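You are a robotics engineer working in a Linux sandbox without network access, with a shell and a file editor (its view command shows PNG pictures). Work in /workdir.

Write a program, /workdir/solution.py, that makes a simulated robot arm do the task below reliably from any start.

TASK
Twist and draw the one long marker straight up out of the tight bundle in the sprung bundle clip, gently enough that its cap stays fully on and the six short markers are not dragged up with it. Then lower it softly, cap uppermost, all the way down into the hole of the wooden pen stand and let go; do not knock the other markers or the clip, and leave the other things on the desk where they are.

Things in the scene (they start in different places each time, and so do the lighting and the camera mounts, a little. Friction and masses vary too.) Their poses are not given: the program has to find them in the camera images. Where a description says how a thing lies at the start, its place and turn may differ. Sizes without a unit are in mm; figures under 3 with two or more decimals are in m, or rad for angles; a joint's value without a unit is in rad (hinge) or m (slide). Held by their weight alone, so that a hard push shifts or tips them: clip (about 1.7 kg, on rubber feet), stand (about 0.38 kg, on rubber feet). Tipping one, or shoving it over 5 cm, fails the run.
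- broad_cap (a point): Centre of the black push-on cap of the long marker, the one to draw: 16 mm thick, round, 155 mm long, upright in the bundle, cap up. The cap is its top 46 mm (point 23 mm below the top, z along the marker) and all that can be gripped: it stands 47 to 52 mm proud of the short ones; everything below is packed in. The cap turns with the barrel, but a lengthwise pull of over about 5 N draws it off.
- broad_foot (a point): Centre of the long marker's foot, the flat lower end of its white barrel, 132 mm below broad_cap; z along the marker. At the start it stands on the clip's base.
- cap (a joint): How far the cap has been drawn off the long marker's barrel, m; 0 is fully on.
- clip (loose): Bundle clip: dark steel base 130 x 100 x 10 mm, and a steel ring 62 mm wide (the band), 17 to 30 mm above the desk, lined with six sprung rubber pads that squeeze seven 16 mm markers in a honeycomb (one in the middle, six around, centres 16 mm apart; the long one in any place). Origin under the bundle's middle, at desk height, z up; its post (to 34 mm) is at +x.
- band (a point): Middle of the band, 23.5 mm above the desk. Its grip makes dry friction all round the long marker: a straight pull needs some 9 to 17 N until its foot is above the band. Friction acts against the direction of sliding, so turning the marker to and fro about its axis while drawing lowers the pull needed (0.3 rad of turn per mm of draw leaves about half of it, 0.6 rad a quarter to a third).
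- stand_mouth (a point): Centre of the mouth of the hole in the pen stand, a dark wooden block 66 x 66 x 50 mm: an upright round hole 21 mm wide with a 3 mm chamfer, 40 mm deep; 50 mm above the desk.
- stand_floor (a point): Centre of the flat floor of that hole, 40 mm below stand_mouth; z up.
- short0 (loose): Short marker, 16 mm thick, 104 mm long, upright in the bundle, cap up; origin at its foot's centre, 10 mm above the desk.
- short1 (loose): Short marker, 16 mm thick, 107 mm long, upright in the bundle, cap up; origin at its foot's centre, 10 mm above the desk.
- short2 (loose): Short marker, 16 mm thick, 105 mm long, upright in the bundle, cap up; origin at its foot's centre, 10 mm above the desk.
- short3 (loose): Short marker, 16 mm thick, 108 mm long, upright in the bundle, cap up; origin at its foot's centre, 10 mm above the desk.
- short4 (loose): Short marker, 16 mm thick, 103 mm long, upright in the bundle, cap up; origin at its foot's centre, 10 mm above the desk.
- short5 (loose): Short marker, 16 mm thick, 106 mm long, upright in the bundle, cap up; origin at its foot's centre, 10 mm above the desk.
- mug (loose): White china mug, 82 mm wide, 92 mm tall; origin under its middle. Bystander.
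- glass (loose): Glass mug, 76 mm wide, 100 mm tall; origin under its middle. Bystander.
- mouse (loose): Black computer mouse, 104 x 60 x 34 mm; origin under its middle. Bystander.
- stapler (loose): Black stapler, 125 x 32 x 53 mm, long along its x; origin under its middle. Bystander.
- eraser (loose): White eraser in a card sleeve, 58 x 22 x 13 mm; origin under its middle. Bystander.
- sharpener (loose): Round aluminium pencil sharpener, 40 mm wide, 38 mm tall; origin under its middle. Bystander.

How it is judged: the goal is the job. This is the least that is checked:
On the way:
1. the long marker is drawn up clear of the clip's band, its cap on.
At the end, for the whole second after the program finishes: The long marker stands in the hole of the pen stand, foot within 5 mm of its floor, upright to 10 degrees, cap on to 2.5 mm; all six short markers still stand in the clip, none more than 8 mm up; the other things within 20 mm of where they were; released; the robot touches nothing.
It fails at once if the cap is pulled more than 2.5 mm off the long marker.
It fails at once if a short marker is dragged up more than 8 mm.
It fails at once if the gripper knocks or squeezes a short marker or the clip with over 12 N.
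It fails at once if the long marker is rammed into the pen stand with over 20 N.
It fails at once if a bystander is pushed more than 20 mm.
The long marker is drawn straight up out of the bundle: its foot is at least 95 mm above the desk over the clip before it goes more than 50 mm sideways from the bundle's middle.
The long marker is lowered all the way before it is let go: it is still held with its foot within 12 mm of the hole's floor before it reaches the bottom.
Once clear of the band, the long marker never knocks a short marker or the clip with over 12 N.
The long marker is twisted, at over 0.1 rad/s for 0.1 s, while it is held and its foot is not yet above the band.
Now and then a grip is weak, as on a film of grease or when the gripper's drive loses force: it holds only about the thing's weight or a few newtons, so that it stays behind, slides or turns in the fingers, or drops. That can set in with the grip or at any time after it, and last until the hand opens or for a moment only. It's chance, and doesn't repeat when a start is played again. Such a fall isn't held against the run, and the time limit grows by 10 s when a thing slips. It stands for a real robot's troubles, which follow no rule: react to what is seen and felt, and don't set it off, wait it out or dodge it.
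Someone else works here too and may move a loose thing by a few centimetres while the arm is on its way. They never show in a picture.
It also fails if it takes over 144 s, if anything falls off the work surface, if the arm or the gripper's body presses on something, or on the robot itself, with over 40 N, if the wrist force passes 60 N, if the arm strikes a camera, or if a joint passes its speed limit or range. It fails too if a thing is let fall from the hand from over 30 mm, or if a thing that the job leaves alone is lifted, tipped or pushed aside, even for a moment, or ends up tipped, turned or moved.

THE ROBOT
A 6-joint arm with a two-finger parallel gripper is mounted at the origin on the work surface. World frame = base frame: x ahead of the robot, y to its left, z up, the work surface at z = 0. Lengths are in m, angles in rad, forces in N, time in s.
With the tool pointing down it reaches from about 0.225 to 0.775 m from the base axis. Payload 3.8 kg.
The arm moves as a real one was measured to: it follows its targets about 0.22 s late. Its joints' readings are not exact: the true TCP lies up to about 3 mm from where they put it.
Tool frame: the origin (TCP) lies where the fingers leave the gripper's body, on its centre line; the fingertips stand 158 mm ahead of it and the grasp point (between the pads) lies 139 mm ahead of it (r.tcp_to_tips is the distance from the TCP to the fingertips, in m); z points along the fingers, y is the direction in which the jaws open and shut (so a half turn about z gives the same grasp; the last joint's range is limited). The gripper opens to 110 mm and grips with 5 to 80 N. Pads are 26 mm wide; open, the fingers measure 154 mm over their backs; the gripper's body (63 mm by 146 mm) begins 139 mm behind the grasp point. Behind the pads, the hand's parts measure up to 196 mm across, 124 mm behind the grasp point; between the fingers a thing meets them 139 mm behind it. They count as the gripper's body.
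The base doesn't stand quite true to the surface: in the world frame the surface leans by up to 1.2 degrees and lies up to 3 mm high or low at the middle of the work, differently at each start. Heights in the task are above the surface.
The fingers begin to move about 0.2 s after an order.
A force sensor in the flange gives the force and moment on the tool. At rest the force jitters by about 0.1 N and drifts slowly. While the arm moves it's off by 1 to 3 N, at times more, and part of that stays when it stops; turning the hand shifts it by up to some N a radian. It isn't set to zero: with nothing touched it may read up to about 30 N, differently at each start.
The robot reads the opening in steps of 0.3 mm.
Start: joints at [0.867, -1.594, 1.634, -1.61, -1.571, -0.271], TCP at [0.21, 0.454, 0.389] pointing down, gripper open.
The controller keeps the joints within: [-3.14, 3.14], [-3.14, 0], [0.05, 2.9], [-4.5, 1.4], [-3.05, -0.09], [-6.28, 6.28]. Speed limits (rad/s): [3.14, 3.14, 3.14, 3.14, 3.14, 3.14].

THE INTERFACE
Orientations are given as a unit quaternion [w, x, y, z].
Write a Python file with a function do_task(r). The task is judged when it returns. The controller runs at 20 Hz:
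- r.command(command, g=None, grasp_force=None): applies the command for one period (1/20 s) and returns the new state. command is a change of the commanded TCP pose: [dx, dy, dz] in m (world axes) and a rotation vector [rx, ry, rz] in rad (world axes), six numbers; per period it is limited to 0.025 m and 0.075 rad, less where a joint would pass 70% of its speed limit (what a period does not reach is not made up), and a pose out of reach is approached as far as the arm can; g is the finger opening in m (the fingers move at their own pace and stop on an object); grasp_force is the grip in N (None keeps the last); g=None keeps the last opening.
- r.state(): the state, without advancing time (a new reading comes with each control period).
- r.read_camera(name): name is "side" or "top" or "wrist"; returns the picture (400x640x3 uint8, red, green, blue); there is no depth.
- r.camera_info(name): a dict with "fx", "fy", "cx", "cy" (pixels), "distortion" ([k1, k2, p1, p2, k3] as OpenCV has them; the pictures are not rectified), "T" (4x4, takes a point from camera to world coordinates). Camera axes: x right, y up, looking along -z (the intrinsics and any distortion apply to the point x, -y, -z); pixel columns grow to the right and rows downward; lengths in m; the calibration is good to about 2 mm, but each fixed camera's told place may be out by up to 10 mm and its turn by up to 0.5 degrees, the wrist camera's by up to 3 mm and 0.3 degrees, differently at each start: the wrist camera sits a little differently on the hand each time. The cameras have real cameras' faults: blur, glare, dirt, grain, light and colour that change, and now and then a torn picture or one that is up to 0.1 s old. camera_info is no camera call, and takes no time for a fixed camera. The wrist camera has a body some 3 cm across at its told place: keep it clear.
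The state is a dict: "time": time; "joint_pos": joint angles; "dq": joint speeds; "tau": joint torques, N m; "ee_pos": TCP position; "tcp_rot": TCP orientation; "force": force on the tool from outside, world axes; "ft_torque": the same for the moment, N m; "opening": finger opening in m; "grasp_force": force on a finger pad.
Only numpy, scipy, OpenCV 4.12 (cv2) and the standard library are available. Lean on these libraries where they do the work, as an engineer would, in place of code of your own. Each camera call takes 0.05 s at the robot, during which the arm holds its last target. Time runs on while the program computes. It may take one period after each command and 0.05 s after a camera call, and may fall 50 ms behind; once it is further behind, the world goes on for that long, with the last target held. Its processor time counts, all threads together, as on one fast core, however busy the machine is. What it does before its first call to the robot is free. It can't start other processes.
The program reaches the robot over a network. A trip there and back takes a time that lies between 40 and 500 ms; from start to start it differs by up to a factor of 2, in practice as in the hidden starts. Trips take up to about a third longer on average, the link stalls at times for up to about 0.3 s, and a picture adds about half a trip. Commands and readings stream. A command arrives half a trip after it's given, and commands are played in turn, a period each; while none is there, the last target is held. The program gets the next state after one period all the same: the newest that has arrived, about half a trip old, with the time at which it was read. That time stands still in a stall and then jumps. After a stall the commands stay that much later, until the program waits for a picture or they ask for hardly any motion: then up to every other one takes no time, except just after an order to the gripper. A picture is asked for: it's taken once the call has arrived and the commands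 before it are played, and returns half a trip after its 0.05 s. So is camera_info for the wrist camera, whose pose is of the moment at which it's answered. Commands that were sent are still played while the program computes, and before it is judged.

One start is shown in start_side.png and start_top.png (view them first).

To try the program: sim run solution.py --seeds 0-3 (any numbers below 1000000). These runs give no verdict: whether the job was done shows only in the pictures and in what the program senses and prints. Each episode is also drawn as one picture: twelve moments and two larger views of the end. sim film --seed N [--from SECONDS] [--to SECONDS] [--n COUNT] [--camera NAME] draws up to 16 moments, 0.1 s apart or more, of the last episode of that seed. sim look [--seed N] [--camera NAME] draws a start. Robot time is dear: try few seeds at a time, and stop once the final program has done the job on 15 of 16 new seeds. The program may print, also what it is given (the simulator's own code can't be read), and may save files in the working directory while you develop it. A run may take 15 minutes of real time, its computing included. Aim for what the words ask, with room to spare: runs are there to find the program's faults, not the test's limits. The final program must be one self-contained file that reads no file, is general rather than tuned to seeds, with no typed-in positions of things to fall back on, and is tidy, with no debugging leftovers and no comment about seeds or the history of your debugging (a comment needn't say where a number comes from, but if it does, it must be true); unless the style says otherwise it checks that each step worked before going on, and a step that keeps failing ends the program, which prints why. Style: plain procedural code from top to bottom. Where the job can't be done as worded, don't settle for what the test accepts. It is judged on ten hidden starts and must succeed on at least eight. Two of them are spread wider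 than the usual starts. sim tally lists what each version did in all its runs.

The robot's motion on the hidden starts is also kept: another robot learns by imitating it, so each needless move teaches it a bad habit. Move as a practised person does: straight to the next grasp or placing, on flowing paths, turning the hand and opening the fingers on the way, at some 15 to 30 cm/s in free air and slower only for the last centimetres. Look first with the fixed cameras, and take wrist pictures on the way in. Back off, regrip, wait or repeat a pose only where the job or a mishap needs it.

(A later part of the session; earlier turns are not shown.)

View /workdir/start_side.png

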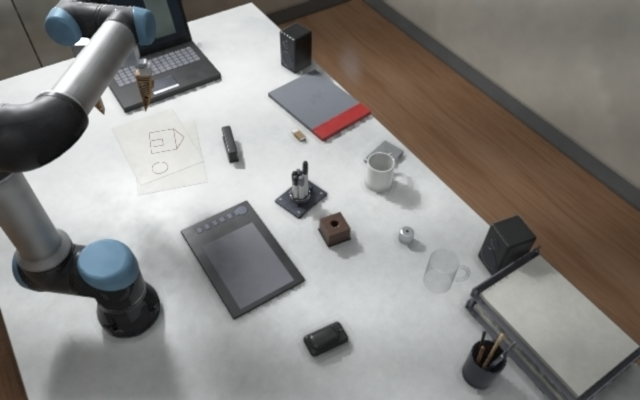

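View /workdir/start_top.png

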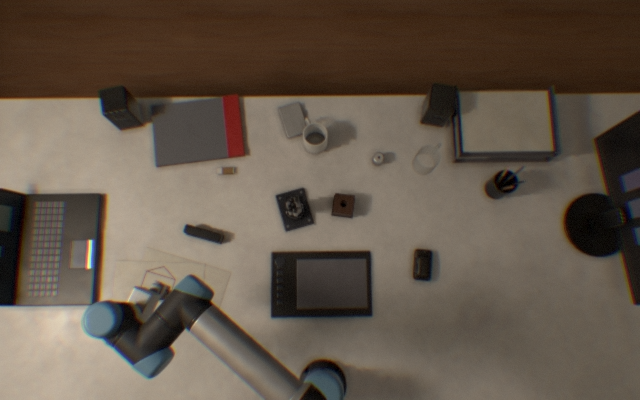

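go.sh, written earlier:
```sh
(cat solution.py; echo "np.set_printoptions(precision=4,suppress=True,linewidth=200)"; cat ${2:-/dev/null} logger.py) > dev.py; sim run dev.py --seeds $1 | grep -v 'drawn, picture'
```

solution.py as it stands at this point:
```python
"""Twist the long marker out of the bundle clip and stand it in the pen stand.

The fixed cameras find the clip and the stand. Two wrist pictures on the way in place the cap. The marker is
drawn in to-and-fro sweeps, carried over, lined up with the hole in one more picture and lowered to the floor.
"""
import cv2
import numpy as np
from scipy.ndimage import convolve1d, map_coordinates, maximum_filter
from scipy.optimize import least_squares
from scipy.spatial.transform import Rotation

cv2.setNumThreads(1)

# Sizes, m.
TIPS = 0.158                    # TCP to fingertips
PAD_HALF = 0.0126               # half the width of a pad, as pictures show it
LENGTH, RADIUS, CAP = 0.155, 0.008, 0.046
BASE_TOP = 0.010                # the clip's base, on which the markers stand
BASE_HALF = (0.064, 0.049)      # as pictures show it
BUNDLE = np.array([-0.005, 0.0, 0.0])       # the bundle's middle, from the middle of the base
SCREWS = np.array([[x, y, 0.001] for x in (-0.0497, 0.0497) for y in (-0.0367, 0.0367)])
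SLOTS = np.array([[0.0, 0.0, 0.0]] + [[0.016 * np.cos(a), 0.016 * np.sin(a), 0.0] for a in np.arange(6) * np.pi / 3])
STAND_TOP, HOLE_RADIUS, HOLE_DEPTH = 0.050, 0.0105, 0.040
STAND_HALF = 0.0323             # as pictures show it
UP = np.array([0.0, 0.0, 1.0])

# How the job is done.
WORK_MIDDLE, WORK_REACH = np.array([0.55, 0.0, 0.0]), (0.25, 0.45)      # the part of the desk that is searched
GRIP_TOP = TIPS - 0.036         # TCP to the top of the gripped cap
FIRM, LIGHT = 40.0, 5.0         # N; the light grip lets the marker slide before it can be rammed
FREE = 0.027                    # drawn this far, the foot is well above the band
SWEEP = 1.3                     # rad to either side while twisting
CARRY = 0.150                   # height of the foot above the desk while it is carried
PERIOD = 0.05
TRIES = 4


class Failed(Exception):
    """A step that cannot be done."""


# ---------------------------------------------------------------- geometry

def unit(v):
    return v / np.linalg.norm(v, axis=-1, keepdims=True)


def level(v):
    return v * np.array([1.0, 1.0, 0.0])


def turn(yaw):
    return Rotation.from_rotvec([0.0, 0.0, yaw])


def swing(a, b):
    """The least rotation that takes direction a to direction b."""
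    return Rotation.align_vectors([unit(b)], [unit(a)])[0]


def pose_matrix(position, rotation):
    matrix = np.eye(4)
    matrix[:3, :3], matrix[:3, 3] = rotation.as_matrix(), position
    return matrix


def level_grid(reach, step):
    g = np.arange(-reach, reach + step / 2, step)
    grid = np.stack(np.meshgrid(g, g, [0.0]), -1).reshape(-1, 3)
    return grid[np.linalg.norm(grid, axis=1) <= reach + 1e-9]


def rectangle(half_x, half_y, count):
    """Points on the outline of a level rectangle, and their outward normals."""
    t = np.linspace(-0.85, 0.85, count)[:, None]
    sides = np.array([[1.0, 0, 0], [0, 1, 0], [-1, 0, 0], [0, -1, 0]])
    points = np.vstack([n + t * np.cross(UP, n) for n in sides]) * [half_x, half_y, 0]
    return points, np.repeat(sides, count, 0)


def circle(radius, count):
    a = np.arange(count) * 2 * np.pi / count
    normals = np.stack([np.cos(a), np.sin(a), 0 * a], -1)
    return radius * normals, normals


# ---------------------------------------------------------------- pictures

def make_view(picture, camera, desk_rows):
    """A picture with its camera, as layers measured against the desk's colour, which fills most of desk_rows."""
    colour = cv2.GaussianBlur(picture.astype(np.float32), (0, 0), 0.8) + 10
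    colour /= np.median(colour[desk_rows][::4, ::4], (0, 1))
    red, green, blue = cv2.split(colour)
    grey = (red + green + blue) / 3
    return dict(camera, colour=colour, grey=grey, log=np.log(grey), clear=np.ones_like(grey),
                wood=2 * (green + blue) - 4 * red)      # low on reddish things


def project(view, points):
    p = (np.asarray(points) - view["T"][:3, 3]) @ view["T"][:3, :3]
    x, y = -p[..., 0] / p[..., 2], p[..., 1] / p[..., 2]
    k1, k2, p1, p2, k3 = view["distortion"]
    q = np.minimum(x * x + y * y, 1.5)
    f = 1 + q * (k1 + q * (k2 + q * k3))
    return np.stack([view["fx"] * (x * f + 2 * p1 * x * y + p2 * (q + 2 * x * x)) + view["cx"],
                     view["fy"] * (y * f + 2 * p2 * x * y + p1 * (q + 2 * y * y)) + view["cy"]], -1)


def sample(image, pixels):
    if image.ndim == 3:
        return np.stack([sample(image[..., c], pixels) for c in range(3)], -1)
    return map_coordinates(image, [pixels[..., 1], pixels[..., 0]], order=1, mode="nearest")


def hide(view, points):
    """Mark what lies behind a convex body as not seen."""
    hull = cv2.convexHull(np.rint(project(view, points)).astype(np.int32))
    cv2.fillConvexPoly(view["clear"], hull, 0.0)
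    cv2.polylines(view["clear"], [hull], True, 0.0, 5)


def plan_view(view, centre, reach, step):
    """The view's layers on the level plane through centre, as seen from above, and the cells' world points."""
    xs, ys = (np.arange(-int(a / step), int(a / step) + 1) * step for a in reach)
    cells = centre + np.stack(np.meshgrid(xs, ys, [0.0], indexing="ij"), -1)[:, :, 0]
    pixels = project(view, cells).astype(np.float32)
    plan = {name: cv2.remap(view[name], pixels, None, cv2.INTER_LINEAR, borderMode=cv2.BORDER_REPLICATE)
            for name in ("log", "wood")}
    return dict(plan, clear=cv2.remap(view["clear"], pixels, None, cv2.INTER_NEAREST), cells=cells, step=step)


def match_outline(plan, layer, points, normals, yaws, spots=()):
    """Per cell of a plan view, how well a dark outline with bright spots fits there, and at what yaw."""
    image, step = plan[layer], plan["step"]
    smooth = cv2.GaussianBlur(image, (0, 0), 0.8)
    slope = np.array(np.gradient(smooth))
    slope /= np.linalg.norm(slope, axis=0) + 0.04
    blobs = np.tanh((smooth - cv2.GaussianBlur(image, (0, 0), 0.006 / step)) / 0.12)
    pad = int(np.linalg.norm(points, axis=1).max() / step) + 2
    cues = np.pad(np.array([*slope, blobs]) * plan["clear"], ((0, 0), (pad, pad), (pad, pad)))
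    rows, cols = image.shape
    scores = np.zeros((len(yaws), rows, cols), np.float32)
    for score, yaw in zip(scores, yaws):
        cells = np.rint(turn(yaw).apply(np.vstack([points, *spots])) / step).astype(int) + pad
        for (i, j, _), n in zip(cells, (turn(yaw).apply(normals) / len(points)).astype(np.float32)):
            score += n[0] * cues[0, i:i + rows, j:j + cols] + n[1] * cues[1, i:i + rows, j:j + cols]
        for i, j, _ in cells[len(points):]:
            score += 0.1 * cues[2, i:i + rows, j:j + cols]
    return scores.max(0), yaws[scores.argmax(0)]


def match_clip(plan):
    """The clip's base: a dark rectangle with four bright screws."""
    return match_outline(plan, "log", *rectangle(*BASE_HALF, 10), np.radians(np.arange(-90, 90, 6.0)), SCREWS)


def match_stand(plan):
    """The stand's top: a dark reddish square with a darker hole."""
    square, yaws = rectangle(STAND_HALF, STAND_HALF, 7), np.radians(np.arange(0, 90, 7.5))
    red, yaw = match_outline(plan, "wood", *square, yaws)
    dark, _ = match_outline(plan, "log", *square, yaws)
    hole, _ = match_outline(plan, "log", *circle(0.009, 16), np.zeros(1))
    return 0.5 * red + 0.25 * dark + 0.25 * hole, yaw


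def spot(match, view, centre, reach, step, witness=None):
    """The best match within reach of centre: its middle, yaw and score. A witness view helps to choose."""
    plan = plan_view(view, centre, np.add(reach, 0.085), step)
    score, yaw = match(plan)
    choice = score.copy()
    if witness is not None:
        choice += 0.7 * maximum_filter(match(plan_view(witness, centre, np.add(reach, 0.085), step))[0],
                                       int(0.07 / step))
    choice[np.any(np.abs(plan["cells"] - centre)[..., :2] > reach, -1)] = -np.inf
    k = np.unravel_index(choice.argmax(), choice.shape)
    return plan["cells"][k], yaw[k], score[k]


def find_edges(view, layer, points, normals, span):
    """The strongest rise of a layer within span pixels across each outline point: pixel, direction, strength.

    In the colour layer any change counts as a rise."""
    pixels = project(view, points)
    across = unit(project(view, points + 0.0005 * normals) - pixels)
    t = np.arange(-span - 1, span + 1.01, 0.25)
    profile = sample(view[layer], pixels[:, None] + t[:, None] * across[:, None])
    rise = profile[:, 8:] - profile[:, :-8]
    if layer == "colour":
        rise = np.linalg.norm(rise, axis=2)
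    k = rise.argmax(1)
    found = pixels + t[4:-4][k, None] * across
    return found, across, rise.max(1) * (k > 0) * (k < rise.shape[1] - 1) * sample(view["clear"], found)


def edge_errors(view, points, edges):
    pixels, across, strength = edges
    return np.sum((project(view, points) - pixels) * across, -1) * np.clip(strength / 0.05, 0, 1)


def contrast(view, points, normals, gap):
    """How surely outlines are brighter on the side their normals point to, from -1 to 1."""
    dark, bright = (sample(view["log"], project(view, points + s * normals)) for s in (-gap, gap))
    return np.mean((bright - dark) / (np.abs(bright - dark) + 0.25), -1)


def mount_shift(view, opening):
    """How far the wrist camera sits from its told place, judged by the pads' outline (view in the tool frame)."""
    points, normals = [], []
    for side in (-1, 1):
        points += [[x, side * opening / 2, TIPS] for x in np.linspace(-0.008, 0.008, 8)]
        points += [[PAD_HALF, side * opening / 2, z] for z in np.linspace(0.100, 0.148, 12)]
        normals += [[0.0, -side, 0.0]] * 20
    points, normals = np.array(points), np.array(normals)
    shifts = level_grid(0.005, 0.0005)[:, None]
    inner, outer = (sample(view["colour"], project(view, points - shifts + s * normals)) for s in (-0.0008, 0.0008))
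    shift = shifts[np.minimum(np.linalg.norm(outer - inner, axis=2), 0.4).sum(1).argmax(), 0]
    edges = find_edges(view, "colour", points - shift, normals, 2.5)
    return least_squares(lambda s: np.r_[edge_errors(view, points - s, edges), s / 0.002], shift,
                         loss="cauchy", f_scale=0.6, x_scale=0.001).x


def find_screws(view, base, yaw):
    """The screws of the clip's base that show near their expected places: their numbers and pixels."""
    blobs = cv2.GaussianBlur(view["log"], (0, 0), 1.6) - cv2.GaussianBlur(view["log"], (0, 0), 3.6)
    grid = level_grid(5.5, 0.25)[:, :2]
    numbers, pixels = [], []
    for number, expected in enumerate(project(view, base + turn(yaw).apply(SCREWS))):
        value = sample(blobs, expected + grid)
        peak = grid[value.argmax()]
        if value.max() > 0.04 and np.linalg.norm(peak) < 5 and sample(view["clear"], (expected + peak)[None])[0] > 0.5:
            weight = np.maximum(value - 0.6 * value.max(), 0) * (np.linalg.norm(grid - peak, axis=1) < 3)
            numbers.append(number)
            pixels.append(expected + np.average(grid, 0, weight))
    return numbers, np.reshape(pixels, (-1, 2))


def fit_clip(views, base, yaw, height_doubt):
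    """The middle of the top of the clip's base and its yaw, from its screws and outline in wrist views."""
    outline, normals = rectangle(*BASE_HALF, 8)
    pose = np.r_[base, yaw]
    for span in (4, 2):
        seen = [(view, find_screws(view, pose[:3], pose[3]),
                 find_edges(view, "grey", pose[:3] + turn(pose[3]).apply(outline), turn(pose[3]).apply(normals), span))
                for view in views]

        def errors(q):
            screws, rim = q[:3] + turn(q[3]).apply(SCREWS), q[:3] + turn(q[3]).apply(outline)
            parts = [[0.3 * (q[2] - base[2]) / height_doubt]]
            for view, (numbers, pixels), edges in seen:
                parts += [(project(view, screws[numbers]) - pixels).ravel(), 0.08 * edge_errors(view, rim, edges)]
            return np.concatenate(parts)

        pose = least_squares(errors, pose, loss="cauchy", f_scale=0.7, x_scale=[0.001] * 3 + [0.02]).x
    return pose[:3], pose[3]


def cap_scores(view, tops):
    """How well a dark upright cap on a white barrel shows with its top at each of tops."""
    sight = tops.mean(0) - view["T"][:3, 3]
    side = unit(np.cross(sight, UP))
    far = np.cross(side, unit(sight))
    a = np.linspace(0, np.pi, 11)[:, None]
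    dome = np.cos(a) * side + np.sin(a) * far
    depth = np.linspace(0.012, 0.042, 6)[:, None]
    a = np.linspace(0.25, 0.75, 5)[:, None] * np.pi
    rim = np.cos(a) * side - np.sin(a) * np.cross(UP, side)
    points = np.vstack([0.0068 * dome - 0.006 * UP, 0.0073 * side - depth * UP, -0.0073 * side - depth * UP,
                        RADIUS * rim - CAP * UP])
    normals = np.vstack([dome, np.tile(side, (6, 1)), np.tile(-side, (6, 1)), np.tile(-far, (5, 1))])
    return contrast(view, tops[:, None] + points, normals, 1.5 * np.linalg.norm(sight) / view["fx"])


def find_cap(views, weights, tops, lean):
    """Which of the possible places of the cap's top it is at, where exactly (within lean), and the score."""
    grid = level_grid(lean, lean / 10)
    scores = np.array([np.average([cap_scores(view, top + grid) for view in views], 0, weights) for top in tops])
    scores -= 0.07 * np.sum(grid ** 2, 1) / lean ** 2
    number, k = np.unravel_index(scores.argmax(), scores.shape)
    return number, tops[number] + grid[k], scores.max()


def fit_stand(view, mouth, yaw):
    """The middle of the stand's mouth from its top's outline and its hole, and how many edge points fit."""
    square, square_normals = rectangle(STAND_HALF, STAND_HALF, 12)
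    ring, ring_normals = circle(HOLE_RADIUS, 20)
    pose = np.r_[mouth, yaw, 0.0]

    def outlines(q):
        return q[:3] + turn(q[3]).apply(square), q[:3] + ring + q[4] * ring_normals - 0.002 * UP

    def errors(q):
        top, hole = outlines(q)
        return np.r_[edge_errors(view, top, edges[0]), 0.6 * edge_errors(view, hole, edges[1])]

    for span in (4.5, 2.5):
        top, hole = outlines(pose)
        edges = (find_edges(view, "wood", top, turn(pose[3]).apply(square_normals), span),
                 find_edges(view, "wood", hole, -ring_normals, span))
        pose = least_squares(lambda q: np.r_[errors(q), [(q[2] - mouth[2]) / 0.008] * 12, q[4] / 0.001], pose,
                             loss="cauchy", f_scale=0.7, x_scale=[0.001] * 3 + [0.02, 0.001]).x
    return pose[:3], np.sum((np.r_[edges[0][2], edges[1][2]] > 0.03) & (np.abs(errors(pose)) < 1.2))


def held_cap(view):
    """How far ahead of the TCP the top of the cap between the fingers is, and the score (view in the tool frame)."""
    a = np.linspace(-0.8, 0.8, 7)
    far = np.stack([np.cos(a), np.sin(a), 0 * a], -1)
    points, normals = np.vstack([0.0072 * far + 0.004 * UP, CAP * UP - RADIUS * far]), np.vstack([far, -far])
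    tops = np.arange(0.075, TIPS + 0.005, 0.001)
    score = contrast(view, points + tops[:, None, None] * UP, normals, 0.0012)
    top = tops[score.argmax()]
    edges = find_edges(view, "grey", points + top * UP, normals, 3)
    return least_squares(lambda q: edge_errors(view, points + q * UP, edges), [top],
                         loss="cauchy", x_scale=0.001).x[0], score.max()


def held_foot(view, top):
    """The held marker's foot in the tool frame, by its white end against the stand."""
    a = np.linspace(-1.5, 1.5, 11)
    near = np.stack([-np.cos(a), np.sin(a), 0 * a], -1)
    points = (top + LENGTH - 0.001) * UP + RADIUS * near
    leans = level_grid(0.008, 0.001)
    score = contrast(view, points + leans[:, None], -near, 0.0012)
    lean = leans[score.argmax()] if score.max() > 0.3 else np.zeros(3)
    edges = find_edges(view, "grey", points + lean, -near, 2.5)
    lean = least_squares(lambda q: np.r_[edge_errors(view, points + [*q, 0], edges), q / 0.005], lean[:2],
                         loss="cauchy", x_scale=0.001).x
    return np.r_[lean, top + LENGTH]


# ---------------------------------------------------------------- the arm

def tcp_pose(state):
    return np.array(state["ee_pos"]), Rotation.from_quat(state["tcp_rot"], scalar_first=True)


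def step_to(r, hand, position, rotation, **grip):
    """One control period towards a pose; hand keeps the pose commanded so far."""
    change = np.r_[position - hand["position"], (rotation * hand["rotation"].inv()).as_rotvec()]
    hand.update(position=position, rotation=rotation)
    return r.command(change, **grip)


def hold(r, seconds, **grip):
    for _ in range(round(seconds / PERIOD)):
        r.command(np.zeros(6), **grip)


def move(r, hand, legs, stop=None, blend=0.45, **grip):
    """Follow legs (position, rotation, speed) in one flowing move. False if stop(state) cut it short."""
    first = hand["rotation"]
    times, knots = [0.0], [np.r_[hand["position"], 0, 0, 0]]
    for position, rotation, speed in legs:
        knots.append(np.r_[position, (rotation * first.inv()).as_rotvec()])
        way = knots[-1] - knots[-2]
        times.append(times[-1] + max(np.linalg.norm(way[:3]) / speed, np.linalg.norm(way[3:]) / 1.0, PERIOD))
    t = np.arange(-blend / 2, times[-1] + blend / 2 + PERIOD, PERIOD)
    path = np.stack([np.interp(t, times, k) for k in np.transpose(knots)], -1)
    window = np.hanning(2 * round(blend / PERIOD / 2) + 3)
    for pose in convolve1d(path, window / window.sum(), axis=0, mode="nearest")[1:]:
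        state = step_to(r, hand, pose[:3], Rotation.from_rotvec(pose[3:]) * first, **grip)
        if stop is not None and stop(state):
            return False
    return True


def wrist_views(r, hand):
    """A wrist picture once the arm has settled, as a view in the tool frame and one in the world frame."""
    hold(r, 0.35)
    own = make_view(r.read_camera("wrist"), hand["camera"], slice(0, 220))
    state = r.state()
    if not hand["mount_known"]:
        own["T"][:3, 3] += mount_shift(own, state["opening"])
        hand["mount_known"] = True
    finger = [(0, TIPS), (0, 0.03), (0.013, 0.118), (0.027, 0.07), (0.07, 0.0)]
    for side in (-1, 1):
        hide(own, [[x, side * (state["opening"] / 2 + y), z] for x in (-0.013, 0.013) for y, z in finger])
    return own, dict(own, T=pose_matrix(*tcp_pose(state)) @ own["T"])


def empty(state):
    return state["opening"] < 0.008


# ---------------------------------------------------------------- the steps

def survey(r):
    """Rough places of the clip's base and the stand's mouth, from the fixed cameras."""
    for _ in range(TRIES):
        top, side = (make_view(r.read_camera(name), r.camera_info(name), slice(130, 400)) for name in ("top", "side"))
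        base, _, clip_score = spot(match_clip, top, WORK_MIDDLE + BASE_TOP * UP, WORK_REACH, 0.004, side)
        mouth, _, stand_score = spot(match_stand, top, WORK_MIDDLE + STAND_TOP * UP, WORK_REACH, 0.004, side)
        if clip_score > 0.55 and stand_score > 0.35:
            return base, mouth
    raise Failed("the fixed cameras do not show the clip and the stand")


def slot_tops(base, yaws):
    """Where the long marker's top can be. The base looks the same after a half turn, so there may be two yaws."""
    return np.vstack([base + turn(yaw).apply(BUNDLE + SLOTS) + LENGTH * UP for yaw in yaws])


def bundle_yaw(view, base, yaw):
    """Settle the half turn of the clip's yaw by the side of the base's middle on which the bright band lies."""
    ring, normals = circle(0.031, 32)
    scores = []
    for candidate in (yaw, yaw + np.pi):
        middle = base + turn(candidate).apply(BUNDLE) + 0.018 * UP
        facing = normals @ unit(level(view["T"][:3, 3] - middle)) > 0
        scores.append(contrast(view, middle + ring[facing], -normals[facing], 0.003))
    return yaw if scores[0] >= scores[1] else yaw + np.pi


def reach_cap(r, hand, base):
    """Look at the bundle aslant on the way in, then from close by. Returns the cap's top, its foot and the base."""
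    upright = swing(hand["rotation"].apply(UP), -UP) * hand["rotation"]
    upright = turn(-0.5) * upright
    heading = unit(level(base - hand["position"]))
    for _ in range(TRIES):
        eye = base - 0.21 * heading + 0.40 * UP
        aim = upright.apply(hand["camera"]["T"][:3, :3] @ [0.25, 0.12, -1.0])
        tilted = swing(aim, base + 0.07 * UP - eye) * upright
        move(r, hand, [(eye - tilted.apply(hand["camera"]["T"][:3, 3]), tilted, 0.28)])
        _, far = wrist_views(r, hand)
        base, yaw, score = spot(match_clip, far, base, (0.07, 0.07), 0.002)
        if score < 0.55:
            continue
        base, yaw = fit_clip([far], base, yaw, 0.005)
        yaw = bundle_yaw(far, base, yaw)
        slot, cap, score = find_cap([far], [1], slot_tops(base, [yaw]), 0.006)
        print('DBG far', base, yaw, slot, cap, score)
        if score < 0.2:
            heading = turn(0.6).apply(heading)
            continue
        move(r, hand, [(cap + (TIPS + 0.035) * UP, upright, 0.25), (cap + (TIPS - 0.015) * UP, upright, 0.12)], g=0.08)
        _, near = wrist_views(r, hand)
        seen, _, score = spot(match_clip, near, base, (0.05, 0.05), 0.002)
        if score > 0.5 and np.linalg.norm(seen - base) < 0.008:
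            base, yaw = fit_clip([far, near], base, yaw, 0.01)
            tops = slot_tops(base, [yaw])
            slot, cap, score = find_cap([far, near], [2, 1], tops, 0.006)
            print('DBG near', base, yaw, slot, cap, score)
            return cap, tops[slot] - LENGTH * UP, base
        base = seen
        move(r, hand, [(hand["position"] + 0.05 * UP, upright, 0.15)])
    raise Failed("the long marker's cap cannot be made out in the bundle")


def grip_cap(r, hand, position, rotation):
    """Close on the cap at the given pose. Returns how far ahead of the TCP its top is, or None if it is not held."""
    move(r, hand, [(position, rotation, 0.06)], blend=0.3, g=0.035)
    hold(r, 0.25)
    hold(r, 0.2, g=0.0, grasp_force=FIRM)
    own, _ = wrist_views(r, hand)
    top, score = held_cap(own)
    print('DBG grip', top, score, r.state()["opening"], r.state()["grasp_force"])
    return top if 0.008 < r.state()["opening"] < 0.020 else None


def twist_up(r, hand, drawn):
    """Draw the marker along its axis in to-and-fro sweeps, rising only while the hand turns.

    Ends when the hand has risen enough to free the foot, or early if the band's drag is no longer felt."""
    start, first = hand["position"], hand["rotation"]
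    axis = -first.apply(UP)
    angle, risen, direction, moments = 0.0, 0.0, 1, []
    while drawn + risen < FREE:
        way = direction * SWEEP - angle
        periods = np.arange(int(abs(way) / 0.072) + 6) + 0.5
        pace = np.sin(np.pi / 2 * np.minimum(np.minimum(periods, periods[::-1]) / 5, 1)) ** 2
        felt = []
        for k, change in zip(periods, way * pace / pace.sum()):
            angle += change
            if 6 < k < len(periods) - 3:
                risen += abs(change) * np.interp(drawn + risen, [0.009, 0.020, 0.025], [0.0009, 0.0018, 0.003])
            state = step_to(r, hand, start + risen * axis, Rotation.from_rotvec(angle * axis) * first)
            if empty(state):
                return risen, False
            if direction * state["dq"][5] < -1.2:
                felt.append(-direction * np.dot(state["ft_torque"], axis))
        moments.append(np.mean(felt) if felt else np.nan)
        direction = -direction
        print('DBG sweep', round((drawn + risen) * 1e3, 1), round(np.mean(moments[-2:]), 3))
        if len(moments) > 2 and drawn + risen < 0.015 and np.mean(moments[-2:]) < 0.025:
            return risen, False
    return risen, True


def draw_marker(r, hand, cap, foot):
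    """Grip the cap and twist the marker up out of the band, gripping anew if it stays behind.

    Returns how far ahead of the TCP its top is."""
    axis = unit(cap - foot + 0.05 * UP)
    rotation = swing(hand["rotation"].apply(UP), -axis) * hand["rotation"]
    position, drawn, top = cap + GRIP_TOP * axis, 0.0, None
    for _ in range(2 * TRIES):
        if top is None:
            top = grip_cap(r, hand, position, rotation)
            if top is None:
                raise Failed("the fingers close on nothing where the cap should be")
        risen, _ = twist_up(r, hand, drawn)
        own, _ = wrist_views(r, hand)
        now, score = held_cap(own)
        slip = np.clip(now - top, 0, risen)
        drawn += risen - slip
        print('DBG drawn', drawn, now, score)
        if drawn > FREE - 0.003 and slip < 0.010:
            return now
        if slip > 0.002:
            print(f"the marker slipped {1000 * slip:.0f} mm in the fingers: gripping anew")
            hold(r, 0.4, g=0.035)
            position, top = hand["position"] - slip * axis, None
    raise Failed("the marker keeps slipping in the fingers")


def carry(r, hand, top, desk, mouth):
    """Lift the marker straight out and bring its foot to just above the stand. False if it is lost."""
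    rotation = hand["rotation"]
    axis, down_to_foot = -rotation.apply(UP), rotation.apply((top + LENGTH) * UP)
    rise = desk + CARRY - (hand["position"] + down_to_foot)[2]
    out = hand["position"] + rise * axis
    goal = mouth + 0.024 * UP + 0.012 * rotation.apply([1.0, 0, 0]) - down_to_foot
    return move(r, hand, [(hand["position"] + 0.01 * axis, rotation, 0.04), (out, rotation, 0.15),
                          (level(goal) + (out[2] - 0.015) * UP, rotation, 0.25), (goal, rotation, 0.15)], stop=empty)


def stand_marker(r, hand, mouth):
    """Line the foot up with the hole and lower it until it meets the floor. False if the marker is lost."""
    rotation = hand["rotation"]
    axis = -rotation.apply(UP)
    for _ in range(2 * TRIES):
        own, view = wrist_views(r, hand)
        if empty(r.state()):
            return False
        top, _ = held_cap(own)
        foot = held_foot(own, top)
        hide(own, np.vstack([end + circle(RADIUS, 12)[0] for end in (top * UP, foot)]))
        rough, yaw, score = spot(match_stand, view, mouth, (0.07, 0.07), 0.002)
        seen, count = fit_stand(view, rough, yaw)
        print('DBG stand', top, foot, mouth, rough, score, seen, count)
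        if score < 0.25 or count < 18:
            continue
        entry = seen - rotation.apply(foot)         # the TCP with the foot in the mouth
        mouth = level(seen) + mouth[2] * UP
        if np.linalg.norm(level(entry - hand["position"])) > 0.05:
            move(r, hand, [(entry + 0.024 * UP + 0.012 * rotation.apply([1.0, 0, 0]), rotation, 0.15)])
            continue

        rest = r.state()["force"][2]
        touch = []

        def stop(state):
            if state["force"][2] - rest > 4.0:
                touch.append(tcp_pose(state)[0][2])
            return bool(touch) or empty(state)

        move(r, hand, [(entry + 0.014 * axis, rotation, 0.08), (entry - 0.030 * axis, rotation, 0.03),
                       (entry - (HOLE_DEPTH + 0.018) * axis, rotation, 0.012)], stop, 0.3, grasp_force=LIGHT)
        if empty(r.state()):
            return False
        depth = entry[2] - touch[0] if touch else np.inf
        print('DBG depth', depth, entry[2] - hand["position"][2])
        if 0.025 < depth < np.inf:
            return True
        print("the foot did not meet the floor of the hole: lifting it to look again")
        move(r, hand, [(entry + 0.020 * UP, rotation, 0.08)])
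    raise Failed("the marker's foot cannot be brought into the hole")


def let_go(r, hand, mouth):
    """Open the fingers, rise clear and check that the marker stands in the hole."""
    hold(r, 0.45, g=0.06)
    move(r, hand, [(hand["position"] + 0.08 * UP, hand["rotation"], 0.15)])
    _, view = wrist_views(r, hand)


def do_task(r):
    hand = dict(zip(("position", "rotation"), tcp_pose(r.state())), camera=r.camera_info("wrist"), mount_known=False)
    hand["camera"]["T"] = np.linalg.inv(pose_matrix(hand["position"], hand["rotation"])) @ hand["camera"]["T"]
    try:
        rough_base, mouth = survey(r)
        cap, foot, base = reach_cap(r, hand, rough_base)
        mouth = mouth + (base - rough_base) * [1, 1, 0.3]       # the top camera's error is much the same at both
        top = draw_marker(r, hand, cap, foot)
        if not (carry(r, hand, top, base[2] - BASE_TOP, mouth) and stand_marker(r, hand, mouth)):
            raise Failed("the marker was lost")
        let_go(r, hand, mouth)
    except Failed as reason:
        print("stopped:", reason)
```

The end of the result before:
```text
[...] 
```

```bash
cd /workdir; python3 - <<'E'
s=open('solution.py').read()
def rep(a,b,new):
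    global s
    i=s.index(a);j=s.index(b,i);s=s[:i]+new+s[j:]
rep('def move(','def wrist_views','''def leg(position, rotation, speed, **grip):
    """A straight piece of a move, with the gripper's orders while it is travelled."""
    return position, rotation, speed, grip


def move(r, hand, legs, stop=None, blend=0.45):
    """Follow legs in one flowing move, corners rounded over blend seconds. False if stop(state) cut it short."""
    first = hand["rotation"]
    times, knots = [0.0], [np.r_[hand["position"], 0, 0, 0]]
    for position, rotation, speed, _ in legs:
        knots.append(np.r_[position, (rotation * first.inv()).as_rotvec()])
        way = knots[-1] - knots[-2]
        times.append(times[-1] + max(np.linalg.norm(way[:3]) / speed, np.linalg.norm(way[3:]) / TURN_SPEED, PERIOD))
    t = np.arange(-blend / 2, times[-1] + blend / 2 + PERIOD, PERIOD)
    window = np.hanning(2 * round(blend / PERIOD / 2) + 1)
    path = np.stack([np.interp(t, times, k) for k in np.transpose(knots)], -1)
    path = convolve1d(path, window / window.sum(), axis=0, mode="nearest")
    for pose, number in zip(path[1:], np.searchsorted(times[1:-1], t[1:])):
        state = step_to(r, hand, pose[:3], Rotation.from_rotvec(pose[3:]) * first, **legs[number][3])
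        if stop is not None and stop(state):
            return False
    return True


''')
s=s.replace('PERIOD = 0.05','TURN_SPEED = 1.0                # rad/s in free air\nPERIOD = 0.05')
s=s.replace('[(eye - tilted','[leg(eye - tilted')
s=s.replace('[(cap + (TIPS + 0.035) * UP, upright, 0.25), (cap + (TIPS - 0.015) * UP, upright, 0.12)], g=0.08)','[leg(cap + (TIPS + 0.035) * UP, upright, 0.25, g=0.08),\n                       leg(cap + (TIPS - 0.015) * UP, upright, 0.12)])')
s=s.replace('[(hand["position"] + 0.05','[leg(hand["position"] + 0.05').replace('[(position, rotation, 0.06)], blend=0.3, g=0.035)','[leg(position, rotation, 0.06, g=0.035)], blend=0.3)')
s=s.replace('[(hand["position"] + 0.01 * axis, rotation, 0.04), (out, rotation, 0.15),\n                          (level(goal) + (out[2] - 0.015) * UP, rotation, 0.25), (goal, rotation, 0.15)], stop=empty)',
 '[leg(hand["position"] + 0.01 * axis, rotation, 0.04), leg(out, rotation, 0.15),\n                          leg(level(goal) + (out[2] - 0.015) * UP, rotation, 0.25), leg(goal, rotation, 0.15)], empty)')
s=s.replace('[(entry + 0.024','[leg(entry + 0.024').replace('[(entry + 0.020','[leg(entry + 0.020').replace('[(hand["position"] + 0.08','[leg(hand["position"] + 0.08')
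rep('def twist_up','def draw_marker','''def band_drag(readings):
    """The moment that resists twisting, from (angle, speed, moment) readings of the last sweep each way.

    The sensor's offset changes with the hand's angle, so the two sweeps are compared at equal angles."""
    moving = np.array([row for row in readings if abs(row[1]) > 0.6])
    sweeps = [s for s in np.split(moving, np.flatnonzero(np.diff(np.sign(moving[:, 1]))) + 1) if len(s) > 12][-2:]
    if len(sweeps) < 2:
        return np.inf
    sweeps = [s[s[:, 0].argsort()] for s in sweeps]
    angles = np.linspace(max(s[0, 0] for s in sweeps), min(s[-1, 0] for s in sweeps), 20)
    one, other = (np.interp(angles, s[:, 0], s[:, 2]) for s in sweeps)
    return abs(np.median(one - other)) / 2


def twist_up(r, hand, middle, drawn, least_drag):
    """Draw the marker along its axis in sweeps to either side of the rotation middle, rising only while turning.

    Returns how far the hand rose: enough to free the foot, or less if the band's drag is no longer felt."""
    start, axis = hand["position"], -middle.apply(UP)
    angle = (hand["rotation"] * middle.inv()).as_rotvec() @ axis
    risen, readings = 0.0, []
    while drawn + risen < FREE:
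        way = (-SWEEP if angle > 0.1 else SWEEP) - angle
        periods = np.arange(int(abs(way) / 0.072) + 6) + 0.5
        pace = np.sin(np.pi / 2 * np.minimum(np.minimum(periods, periods[::-1]) / 5, 1)) ** 2
        for k, change in zip(periods, way * pace / pace.sum()):
            angle += change
            if 6 < k < len(periods) - 3:
                risen += abs(change) * np.interp(drawn + risen, *PITCH)
            state = step_to(r, hand, start + risen * axis, Rotation.from_rotvec(angle * axis) * middle)
            if empty(state):
                return risen
            readings.append((state["joint_pos"][5], state["dq"][5], state["ft_torque"][2]))
        print('DBG sweep', round((drawn + risen) * 1e3, 1), round(band_drag(readings), 3), end=';')
        if drawn + risen < 0.015 and band_drag(readings) < least_drag:
            break
    return risen


''')
s=s.replace('SWEEP = 1.3 ','PITCH = ([0.009, 0.020, 0.025], [0.0009, 0.0018, 0.003])        # at a height drawn, the rise per rad of twist\nSWEEP = 1.3 ')
s=s.replace('def draw_marker(r, hand, cap, foot)','def draw_marker(r, hand, cap, foot, slot)').replace('risen, _ = twist_up(r, hand, drawn)','risen = twist_up(r, hand, rotation, drawn, 0.035 if slot else 0.014)     # the middle marker turns more easily')
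s=s.replace('top = grip_cap(r, hand, position, rotation)','top = grip_cap(r, hand, position, hand["rotation"] if drawn else rotation)')
s=s.replace('return cap, tops[slot] - LENGTH * UP, base','return cap, tops[slot] - LENGTH * UP, slot, base').replace('cap, foot, base = reach','cap, foot, slot, base = reach').replace('draw_marker(r, hand, cap, foot)','draw_marker(r, hand, cap, foot, slot)')
s=s.replace('axis = unit(cap - foot + 0.05 * UP)','axis = unit(cap - foot)')
rep('        rest = r.state()','        if empty(r.state()):\n            return False\n        depth','''        rest, pressed = r.state()["force"][2], []

        def stop(state):
            """A touch deep in the hole ends the move at once; higher up it may be the chamfer and must last."""
            if state["force"][2] - rest < 4.0:
                pressed.clear()
                return empty(state)
            pressed.append((state["time"], entry[2] - state["ee_pos"][2]))
            return pressed[0][1] > 0.025 or state["time"] - pressed[0][0] > 0.22

        move(r, hand, [leg(entry + 0.014 * axis, rotation, 0.08),
                       leg(entry - 0.034 * axis, rotation, 0.03, grasp_force=LIGHT),
                       leg(entry - 0.060 * axis, rotation, 0.008)], stop, 0.3)
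''')
s=s.replace('depth = entry[2] - touch[0] if touch else np.inf','depth = pressed[0][1] if pressed else np.inf')
s=s.replace('(top + LENGTH - 0.001) * UP + RADIUS * near','(top + LENGTH - 0.001) * UP + 0.0073 * near').replace('q / 0.005], lean[:2]','q / 0.0008], lean[:2]')
s=s.replace('''    _, view = wrist_views(r, hand)


def do_task''','''    _, view = wrist_views(r, hand)
    print('DBG end', find_cap([view], [1], [mouth + (LENGTH - HOLE_DEPTH) * UP], 0.022))


def do_task''')
s=s.replace('''        if 0.025 < depth < np.inf:
            return True''','''        if 0.025 < depth < np.inf:
            hand['m']=mouth
            return True''').replace("let_go(r, hand, mouth)\n    except","let_go(r, hand, hand['m'])\n    except")
open('solution.py','w').write(s)
E
bash go.sh 9-16
```

```text
seed 9: ran (47.13 s, 0.42 s of it while the program computed)
  peaks (forces smoothed over 0.04 s; joint_speed as a share of its limit): {'wrist_N': 9.51, 'joint_speed': 0.45}; upsets: ['stand was moved 22 mm at 35.9 s']
  printed:
    DBG far [ 0.6023 -0.0544  0.0069] 0.3324140628071198 3 [ 0.5855 -0.048   0.1619] 0.36831728701591493
    DBG near [ 0.6019 -0.0535  0.0087] 0.3312969416206473 3 [ 0.5875 -0.0446  0.1637] 0.33525172953605653
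    DBG grip 0.1231880304027625 0.7176789 0.013072 39.99926574699202
    DBG sweep 0.9 inf;DBG sweep 3.0 0.074;DBG sweep 5.1 0.065;DBG sweep 7.1 0.07;DBG sweep 9.2 0.061;DBG sweep 11.5 0.061;DBG sweep 14.3 0.055;DBG sweep 17.7 0.049;DBG sweep 21.9 0.028;DBG sweep 28.3 0.004;DBG drawn 0.02827846063941157 0.12266895757905275 0.7412139
    DBG stand 0.12285689437432712 [-0.0002  0.0001  0.2779] [0.6099 0.2225 0.0496] [0.6059 0.2225 0.0496] 0.5711789 [0.6056 0.2211 0.0493] 51
    DBG depth 0.005317931388745756 0.03285503732190176
    the foot did not meet the floor of the hole: lifting it to look again
    DBG stand 0.09573844799478377 [0.0002 0.0002 0.2507] [0.6056 0.2211 0.0496] [0.5856 0.2111 0.0496] 0.48686552 [0.5862 0.2108 0.0491] 38
    DBG depth 0.04224876592551319 0.04840458815659082
    DBG end (np.int64(0), array([0.5884, 0.2108, 0.1646]), np.float64(0.37137993865013125))
    log 10
seed 10: ran (42.38 s, 0.44 s of it while the program computed)
  peaks (forces smoothed over 0.04 s; joint_speed as a share of its limit): {'wrist_N': 11.46, 'joint_speed': 0.45}
  printed:
    DBG far [0.5588 0.0863 0.0074] -0.42447920552659824 2 [0.5709 0.0953 0.1624] 0.5963014565467835
    DBG near [0.5584 0.0878 0.0092] -0.4168898295621152 2 [0.5697 0.0974 0.1642] 0.3636072339385748
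    DBG grip 0.12225667776112531 0.7407039 0.013072 39.997947428983025
    DBG sweep 0.9 inf;DBG sweep 3.0 0.09;DBG sweep 5.1 0.086;DBG sweep 7.1 0.084;DBG sweep 9.2 0.075;DBG sweep 11.5 0.076;DBG sweep 14.3 0.064;DBG sweep 17.7 0.055;DBG sweep 21.9 0.034;DBG sweep 28.3 0.006;DBG drawn 0.027773181249951248 0.12276195715058563 0.7574187
    DBG stand 0.12266963777478085 [0.0001 0.0006 0.2777] [ 0.5904 -0.1562  0.0498] [ 0.5964 -0.1622  0.0498] 0.6696625 [ 0.595  -0.1599  0.0493] 57
    DBG depth 0.04345199336679073 0.04945168379861442
    DBG end (np.int64(0), array([ 0.5906, -0.1643,  0.1648]), np.float64(0.35888243260383607))
    log 9
seed 11: ran (42.81 s, 0.38 s of it while the program computed)
  peaks (forces smoothed over 0.04 s; joint_speed as a share of its limit): {'wrist_N': 9.85, 'joint_speed': 0.45}
  printed:
    DBG far [0.589  0.0917 0.0047] -0.5748478354055137 0 [0.586  0.0938 0.1597] 0.649557873249054
    DBG near [0.5886 0.0938 0.0062] -0.5700882735490818 0 [0.5838 0.0959 0.1612] 0.4832746027469635
    DBG grip 0.12586804656494946 0.71995157 0.013072 40.003340712573845
    DBG sweep 0.9 inf;DBG sweep 3.0 0.034;DBG sweep 5.1 0.033;DBG sweep 7.1 0.033;DBG sweep 9.2 0.033;DBG sweep 11.5 0.029;DBG sweep 14.3 0.029;DBG sweep 17.7 0.025;DBG sweep 21.9 0.021;DBG sweep 28.3 0.015;DBG drawn 0.027878335539301177 0.12626817166505985 0.7069097
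    DBG stand 0.12585526460273105 [0.0005 0.0002 0.2809] [ 0.5126 -0.0382  0.0489] [ 0.5146 -0.0422  0.0489] 0.5464494 [ 0.5115 -0.0397  0.0477] 53
    DBG depth 0.04519349060735306 0.05148053039396955
    DBG end (np.int64(0), array([ 0.5093, -0.0397,  0.1639]), np.float64(0.37681469016075136))
    log 8
seed 12: ran (42.59 s, 0.4 s of it while the program computed)
  peaks (forces smoothed over 0.04 s; joint_speed as a share of its limit): {'wrist_N': 10.14, 'joint_speed': 0.44}
  printed:
    DBG far [ 0.6524 -0.2584  0.0143] -0.3891660185855397 0 [ 0.6478 -0.2571  0.1693] 0.6236196725845337
    DBG near [ 0.6523 -0.2565  0.0172] -0.39218606509244885 0 [ 0.6465 -0.2552  0.1722] 0.4827061043580373
    DBG grip 0.12380094862702576 0.71315634 0.013072 39.998485820833594
    DBG sweep 0.9 inf;DBG sweep 3.0 0.036;DBG sweep 5.1 0.028;DBG sweep 7.1 0.028;DBG sweep 9.2 0.027;DBG sweep 11.5 0.027;DBG sweep 14.3 0.028;DBG sweep 17.7 0.022;DBG sweep 21.9 0.017;DBG sweep 28.3 0.014;DBG drawn 0.02827846063941157 0.12315734482964179 0.79214984
    DBG stand 0.12360667930529314 [0.0001 0.0007 0.2786] [0.5763 0.1155 0.0522] [0.5743 0.1115 0.0522] 0.63107187 [0.572  0.1133 0.0511] 51
    DBG depth 0.040436079514888756 0.046460393627180074
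    DBG end (np.int64(0), array([0.583 , 0.1243, 0.1672]), np.float64(0.37743186593055716))
    log 7
seed 13: ran (45.38 s, 0.42 s of it while the program computed)
  peaks (forces smoothed over 0.04 s; joint_speed as a share of its limit): {'wrist_N': 10.97, 'joint_speed': 0.45}; upsets: ['stand was moved 32 mm at 4.6 s']
  printed:
    DBG far [ 0.5546 -0.1437  0.0076] -0.2836142580364452 6 [ 0.5548 -0.1602  0.1626] 0.7136719808578491
    DBG near [ 0.5545 -0.1416  0.0106] -0.28621443976981464 6 [ 0.5546 -0.1581  0.1656] 0.6172693655490875
    DBG grip 0.1256749670169023 0.73241556 0.013072 39.999670251854695
    DBG sweep 0.9 inf;DBG sweep 3.0 0.086;DBG sweep 5.1 0.084;DBG sweep 7.1 0.086;DBG sweep 9.2 0.078;DBG sweep 11.5 0.076;DBG sweep 14.3 0.067;DBG sweep 17.7 0.062;DBG sweep 21.9 0.041;DBG sweep 28.3 0.004;DBG drawn 0.02827846063941157 0.1254659988819402 0.7607972
    DBG stand 0.1251296173243397 [ 0.001  -0.0003  0.2801] [0.5385 0.0984 0.0502] [0.5245 0.0684 0.0502] 0.71396387 [0.5243 0.069  0.0527] 57
    DBG depth 0.044051454665131884 0.05175574446097375
    DBG end (np.int64(0), array([0.5375, 0.08  , 0.1652]), np.float64(0.36866983036994927))
    log 13
seed 14: ran (43.04 s, 0.36 s of it while the program computed)
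  peaks (forces smoothed over 0.04 s; joint_speed as a share of its limit): {'wrist_N': 11.47, 'joint_speed': 0.45}
  printed:
    DBG far [ 0.5838 -0.1723  0.0092] 0.42404458628810743 2 [ 0.5803 -0.1602  0.1642] 0.5088519148826599
    DBG near [ 0.5838 -0.1716  0.0103] 0.42605463728577714 2 [ 0.5814 -0.1614  0.1653] 0.3777412934462229
    DBG grip 0.1259825854990351 0.72904503 0.013072 39.993967454647645
    DBG sweep 0.9 inf;DBG sweep 3.0 0.087;DBG sweep 5.1 0.076;DBG sweep 7.1 0.077;DBG sweep 9.2 0.076;DBG sweep 11.5 0.07;DBG sweep 14.3 0.068;DBG sweep 17.7 0.05;DBG sweep 21.9 0.033;DBG sweep 28.3 0.003;DBG drawn 0.02827846063941157 0.12528358266115852 0.75054985
    DBG stand 0.12540408252413113 [0.0007 0.0005 0.2804] [0.5718 0.0524 0.0501] [0.5758 0.0544 0.0501] 0.6060848 [0.5739 0.0544 0.0504] 54
    DBG depth 0.04538739710656098 0.0511080124735534
    DBG end (np.int64(0), array([0.5717, 0.0544, 0.1651]), np.float64(0.38120320134162905))
    log 12
seed 15: ran (42.65 s, 0.38 s of it while the program computed)
  peaks (forces smoothed over 0.04 s; joint_speed as a share of its limit): {'wrist_N': 10.43, 'joint_speed': 0.45}
  printed:
    DBG far [0.5507 0.1424 0.0055] -0.5538842193974541 3 [0.5487 0.158  0.1605] 0.5406947290420532
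    DBG near [0.5499 0.1439 0.0083] -0.5515642517446535 3 [0.5467 0.1601 0.1633] 0.4654055116335551
    DBG grip 0.12285589219990328 0.7132098 0.013072 39.98305912013166
    DBG sweep 0.9 inf;DBG sweep 3.0 0.075;DBG sweep 5.1 0.071;DBG sweep 7.1 0.072;DBG sweep 9.2 0.064;DBG sweep 11.5 0.061;DBG sweep 14.3 0.058;DBG sweep 17.7 0.047;DBG sweep 21.9 0.034;DBG sweep 28.3 0.0;DBG drawn 0.027855190745922853 0.123279162093392 0.7511116
    DBG stand 0.12316298853658778 [-0.      0.0009  0.2782] [ 0.4939 -0.2441  0.0495] [ 0.5019 -0.2501  0.0495] 0.7129113 [ 0.5016 -0.2508  0.044 ] 60
    DBG depth 0.04374717648155191 0.05005173383106948
    DBG end (np.int64(0), array([ 0.517 , -0.2464,  0.1645]), np.float64(0.3542092613220214))
    log 11
seed 16: ran (44.46 s, 0.38 s of it while the program computed)
  peaks (forces smoothed over 0.04 s; joint_speed as a share of its limit): {'wrist_N': 9.64, 'joint_speed': 0.45}; upsets: ['stand was moved 20 mm at 35.1 s']
  printed:
    DBG far [ 0.4654 -0.3052  0.013 ] -0.19245933361417158 1 [ 0.4774 -0.3085  0.168 ] 0.6946350091934204
    DBG near [ 0.4655 -0.303   0.0168] -0.18814615741369226 1 [ 0.4763 -0.3057  0.1718] 0.5485065548896789
    DBG grip 0.1278992937556221 0.7043041 0.013072 40.0001782248728
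    DBG sweep 0.9 inf;DBG sweep 3.0 0.079;DBG sweep 5.1 0.072;DBG sweep 7.1 0.073;DBG sweep 9.2 0.069;DBG sweep 11.5 0.067;DBG sweep 14.3 0.056;DBG sweep 17.7 0.047;DBG sweep 21.9 0.031;DBG sweep 28.3 0.006;DBG drawn 0.028216694239300108 0.12796106015573355 0.730105
    DBG stand 0.12790632462083348 [0.001  0.0004 0.2829] [0.5455 0.077  0.0521] [0.5595 0.069  0.0521] 0.6952933 [0.559  0.0715 0.0523] 63
    DBG depth 0.045043022797854826 0.05110086565322608
    DBG end (np.int64(0), array([0.559 , 0.0737, 0.1671]), np.float64(0.3789312808990479))
    log 14
8 run
```

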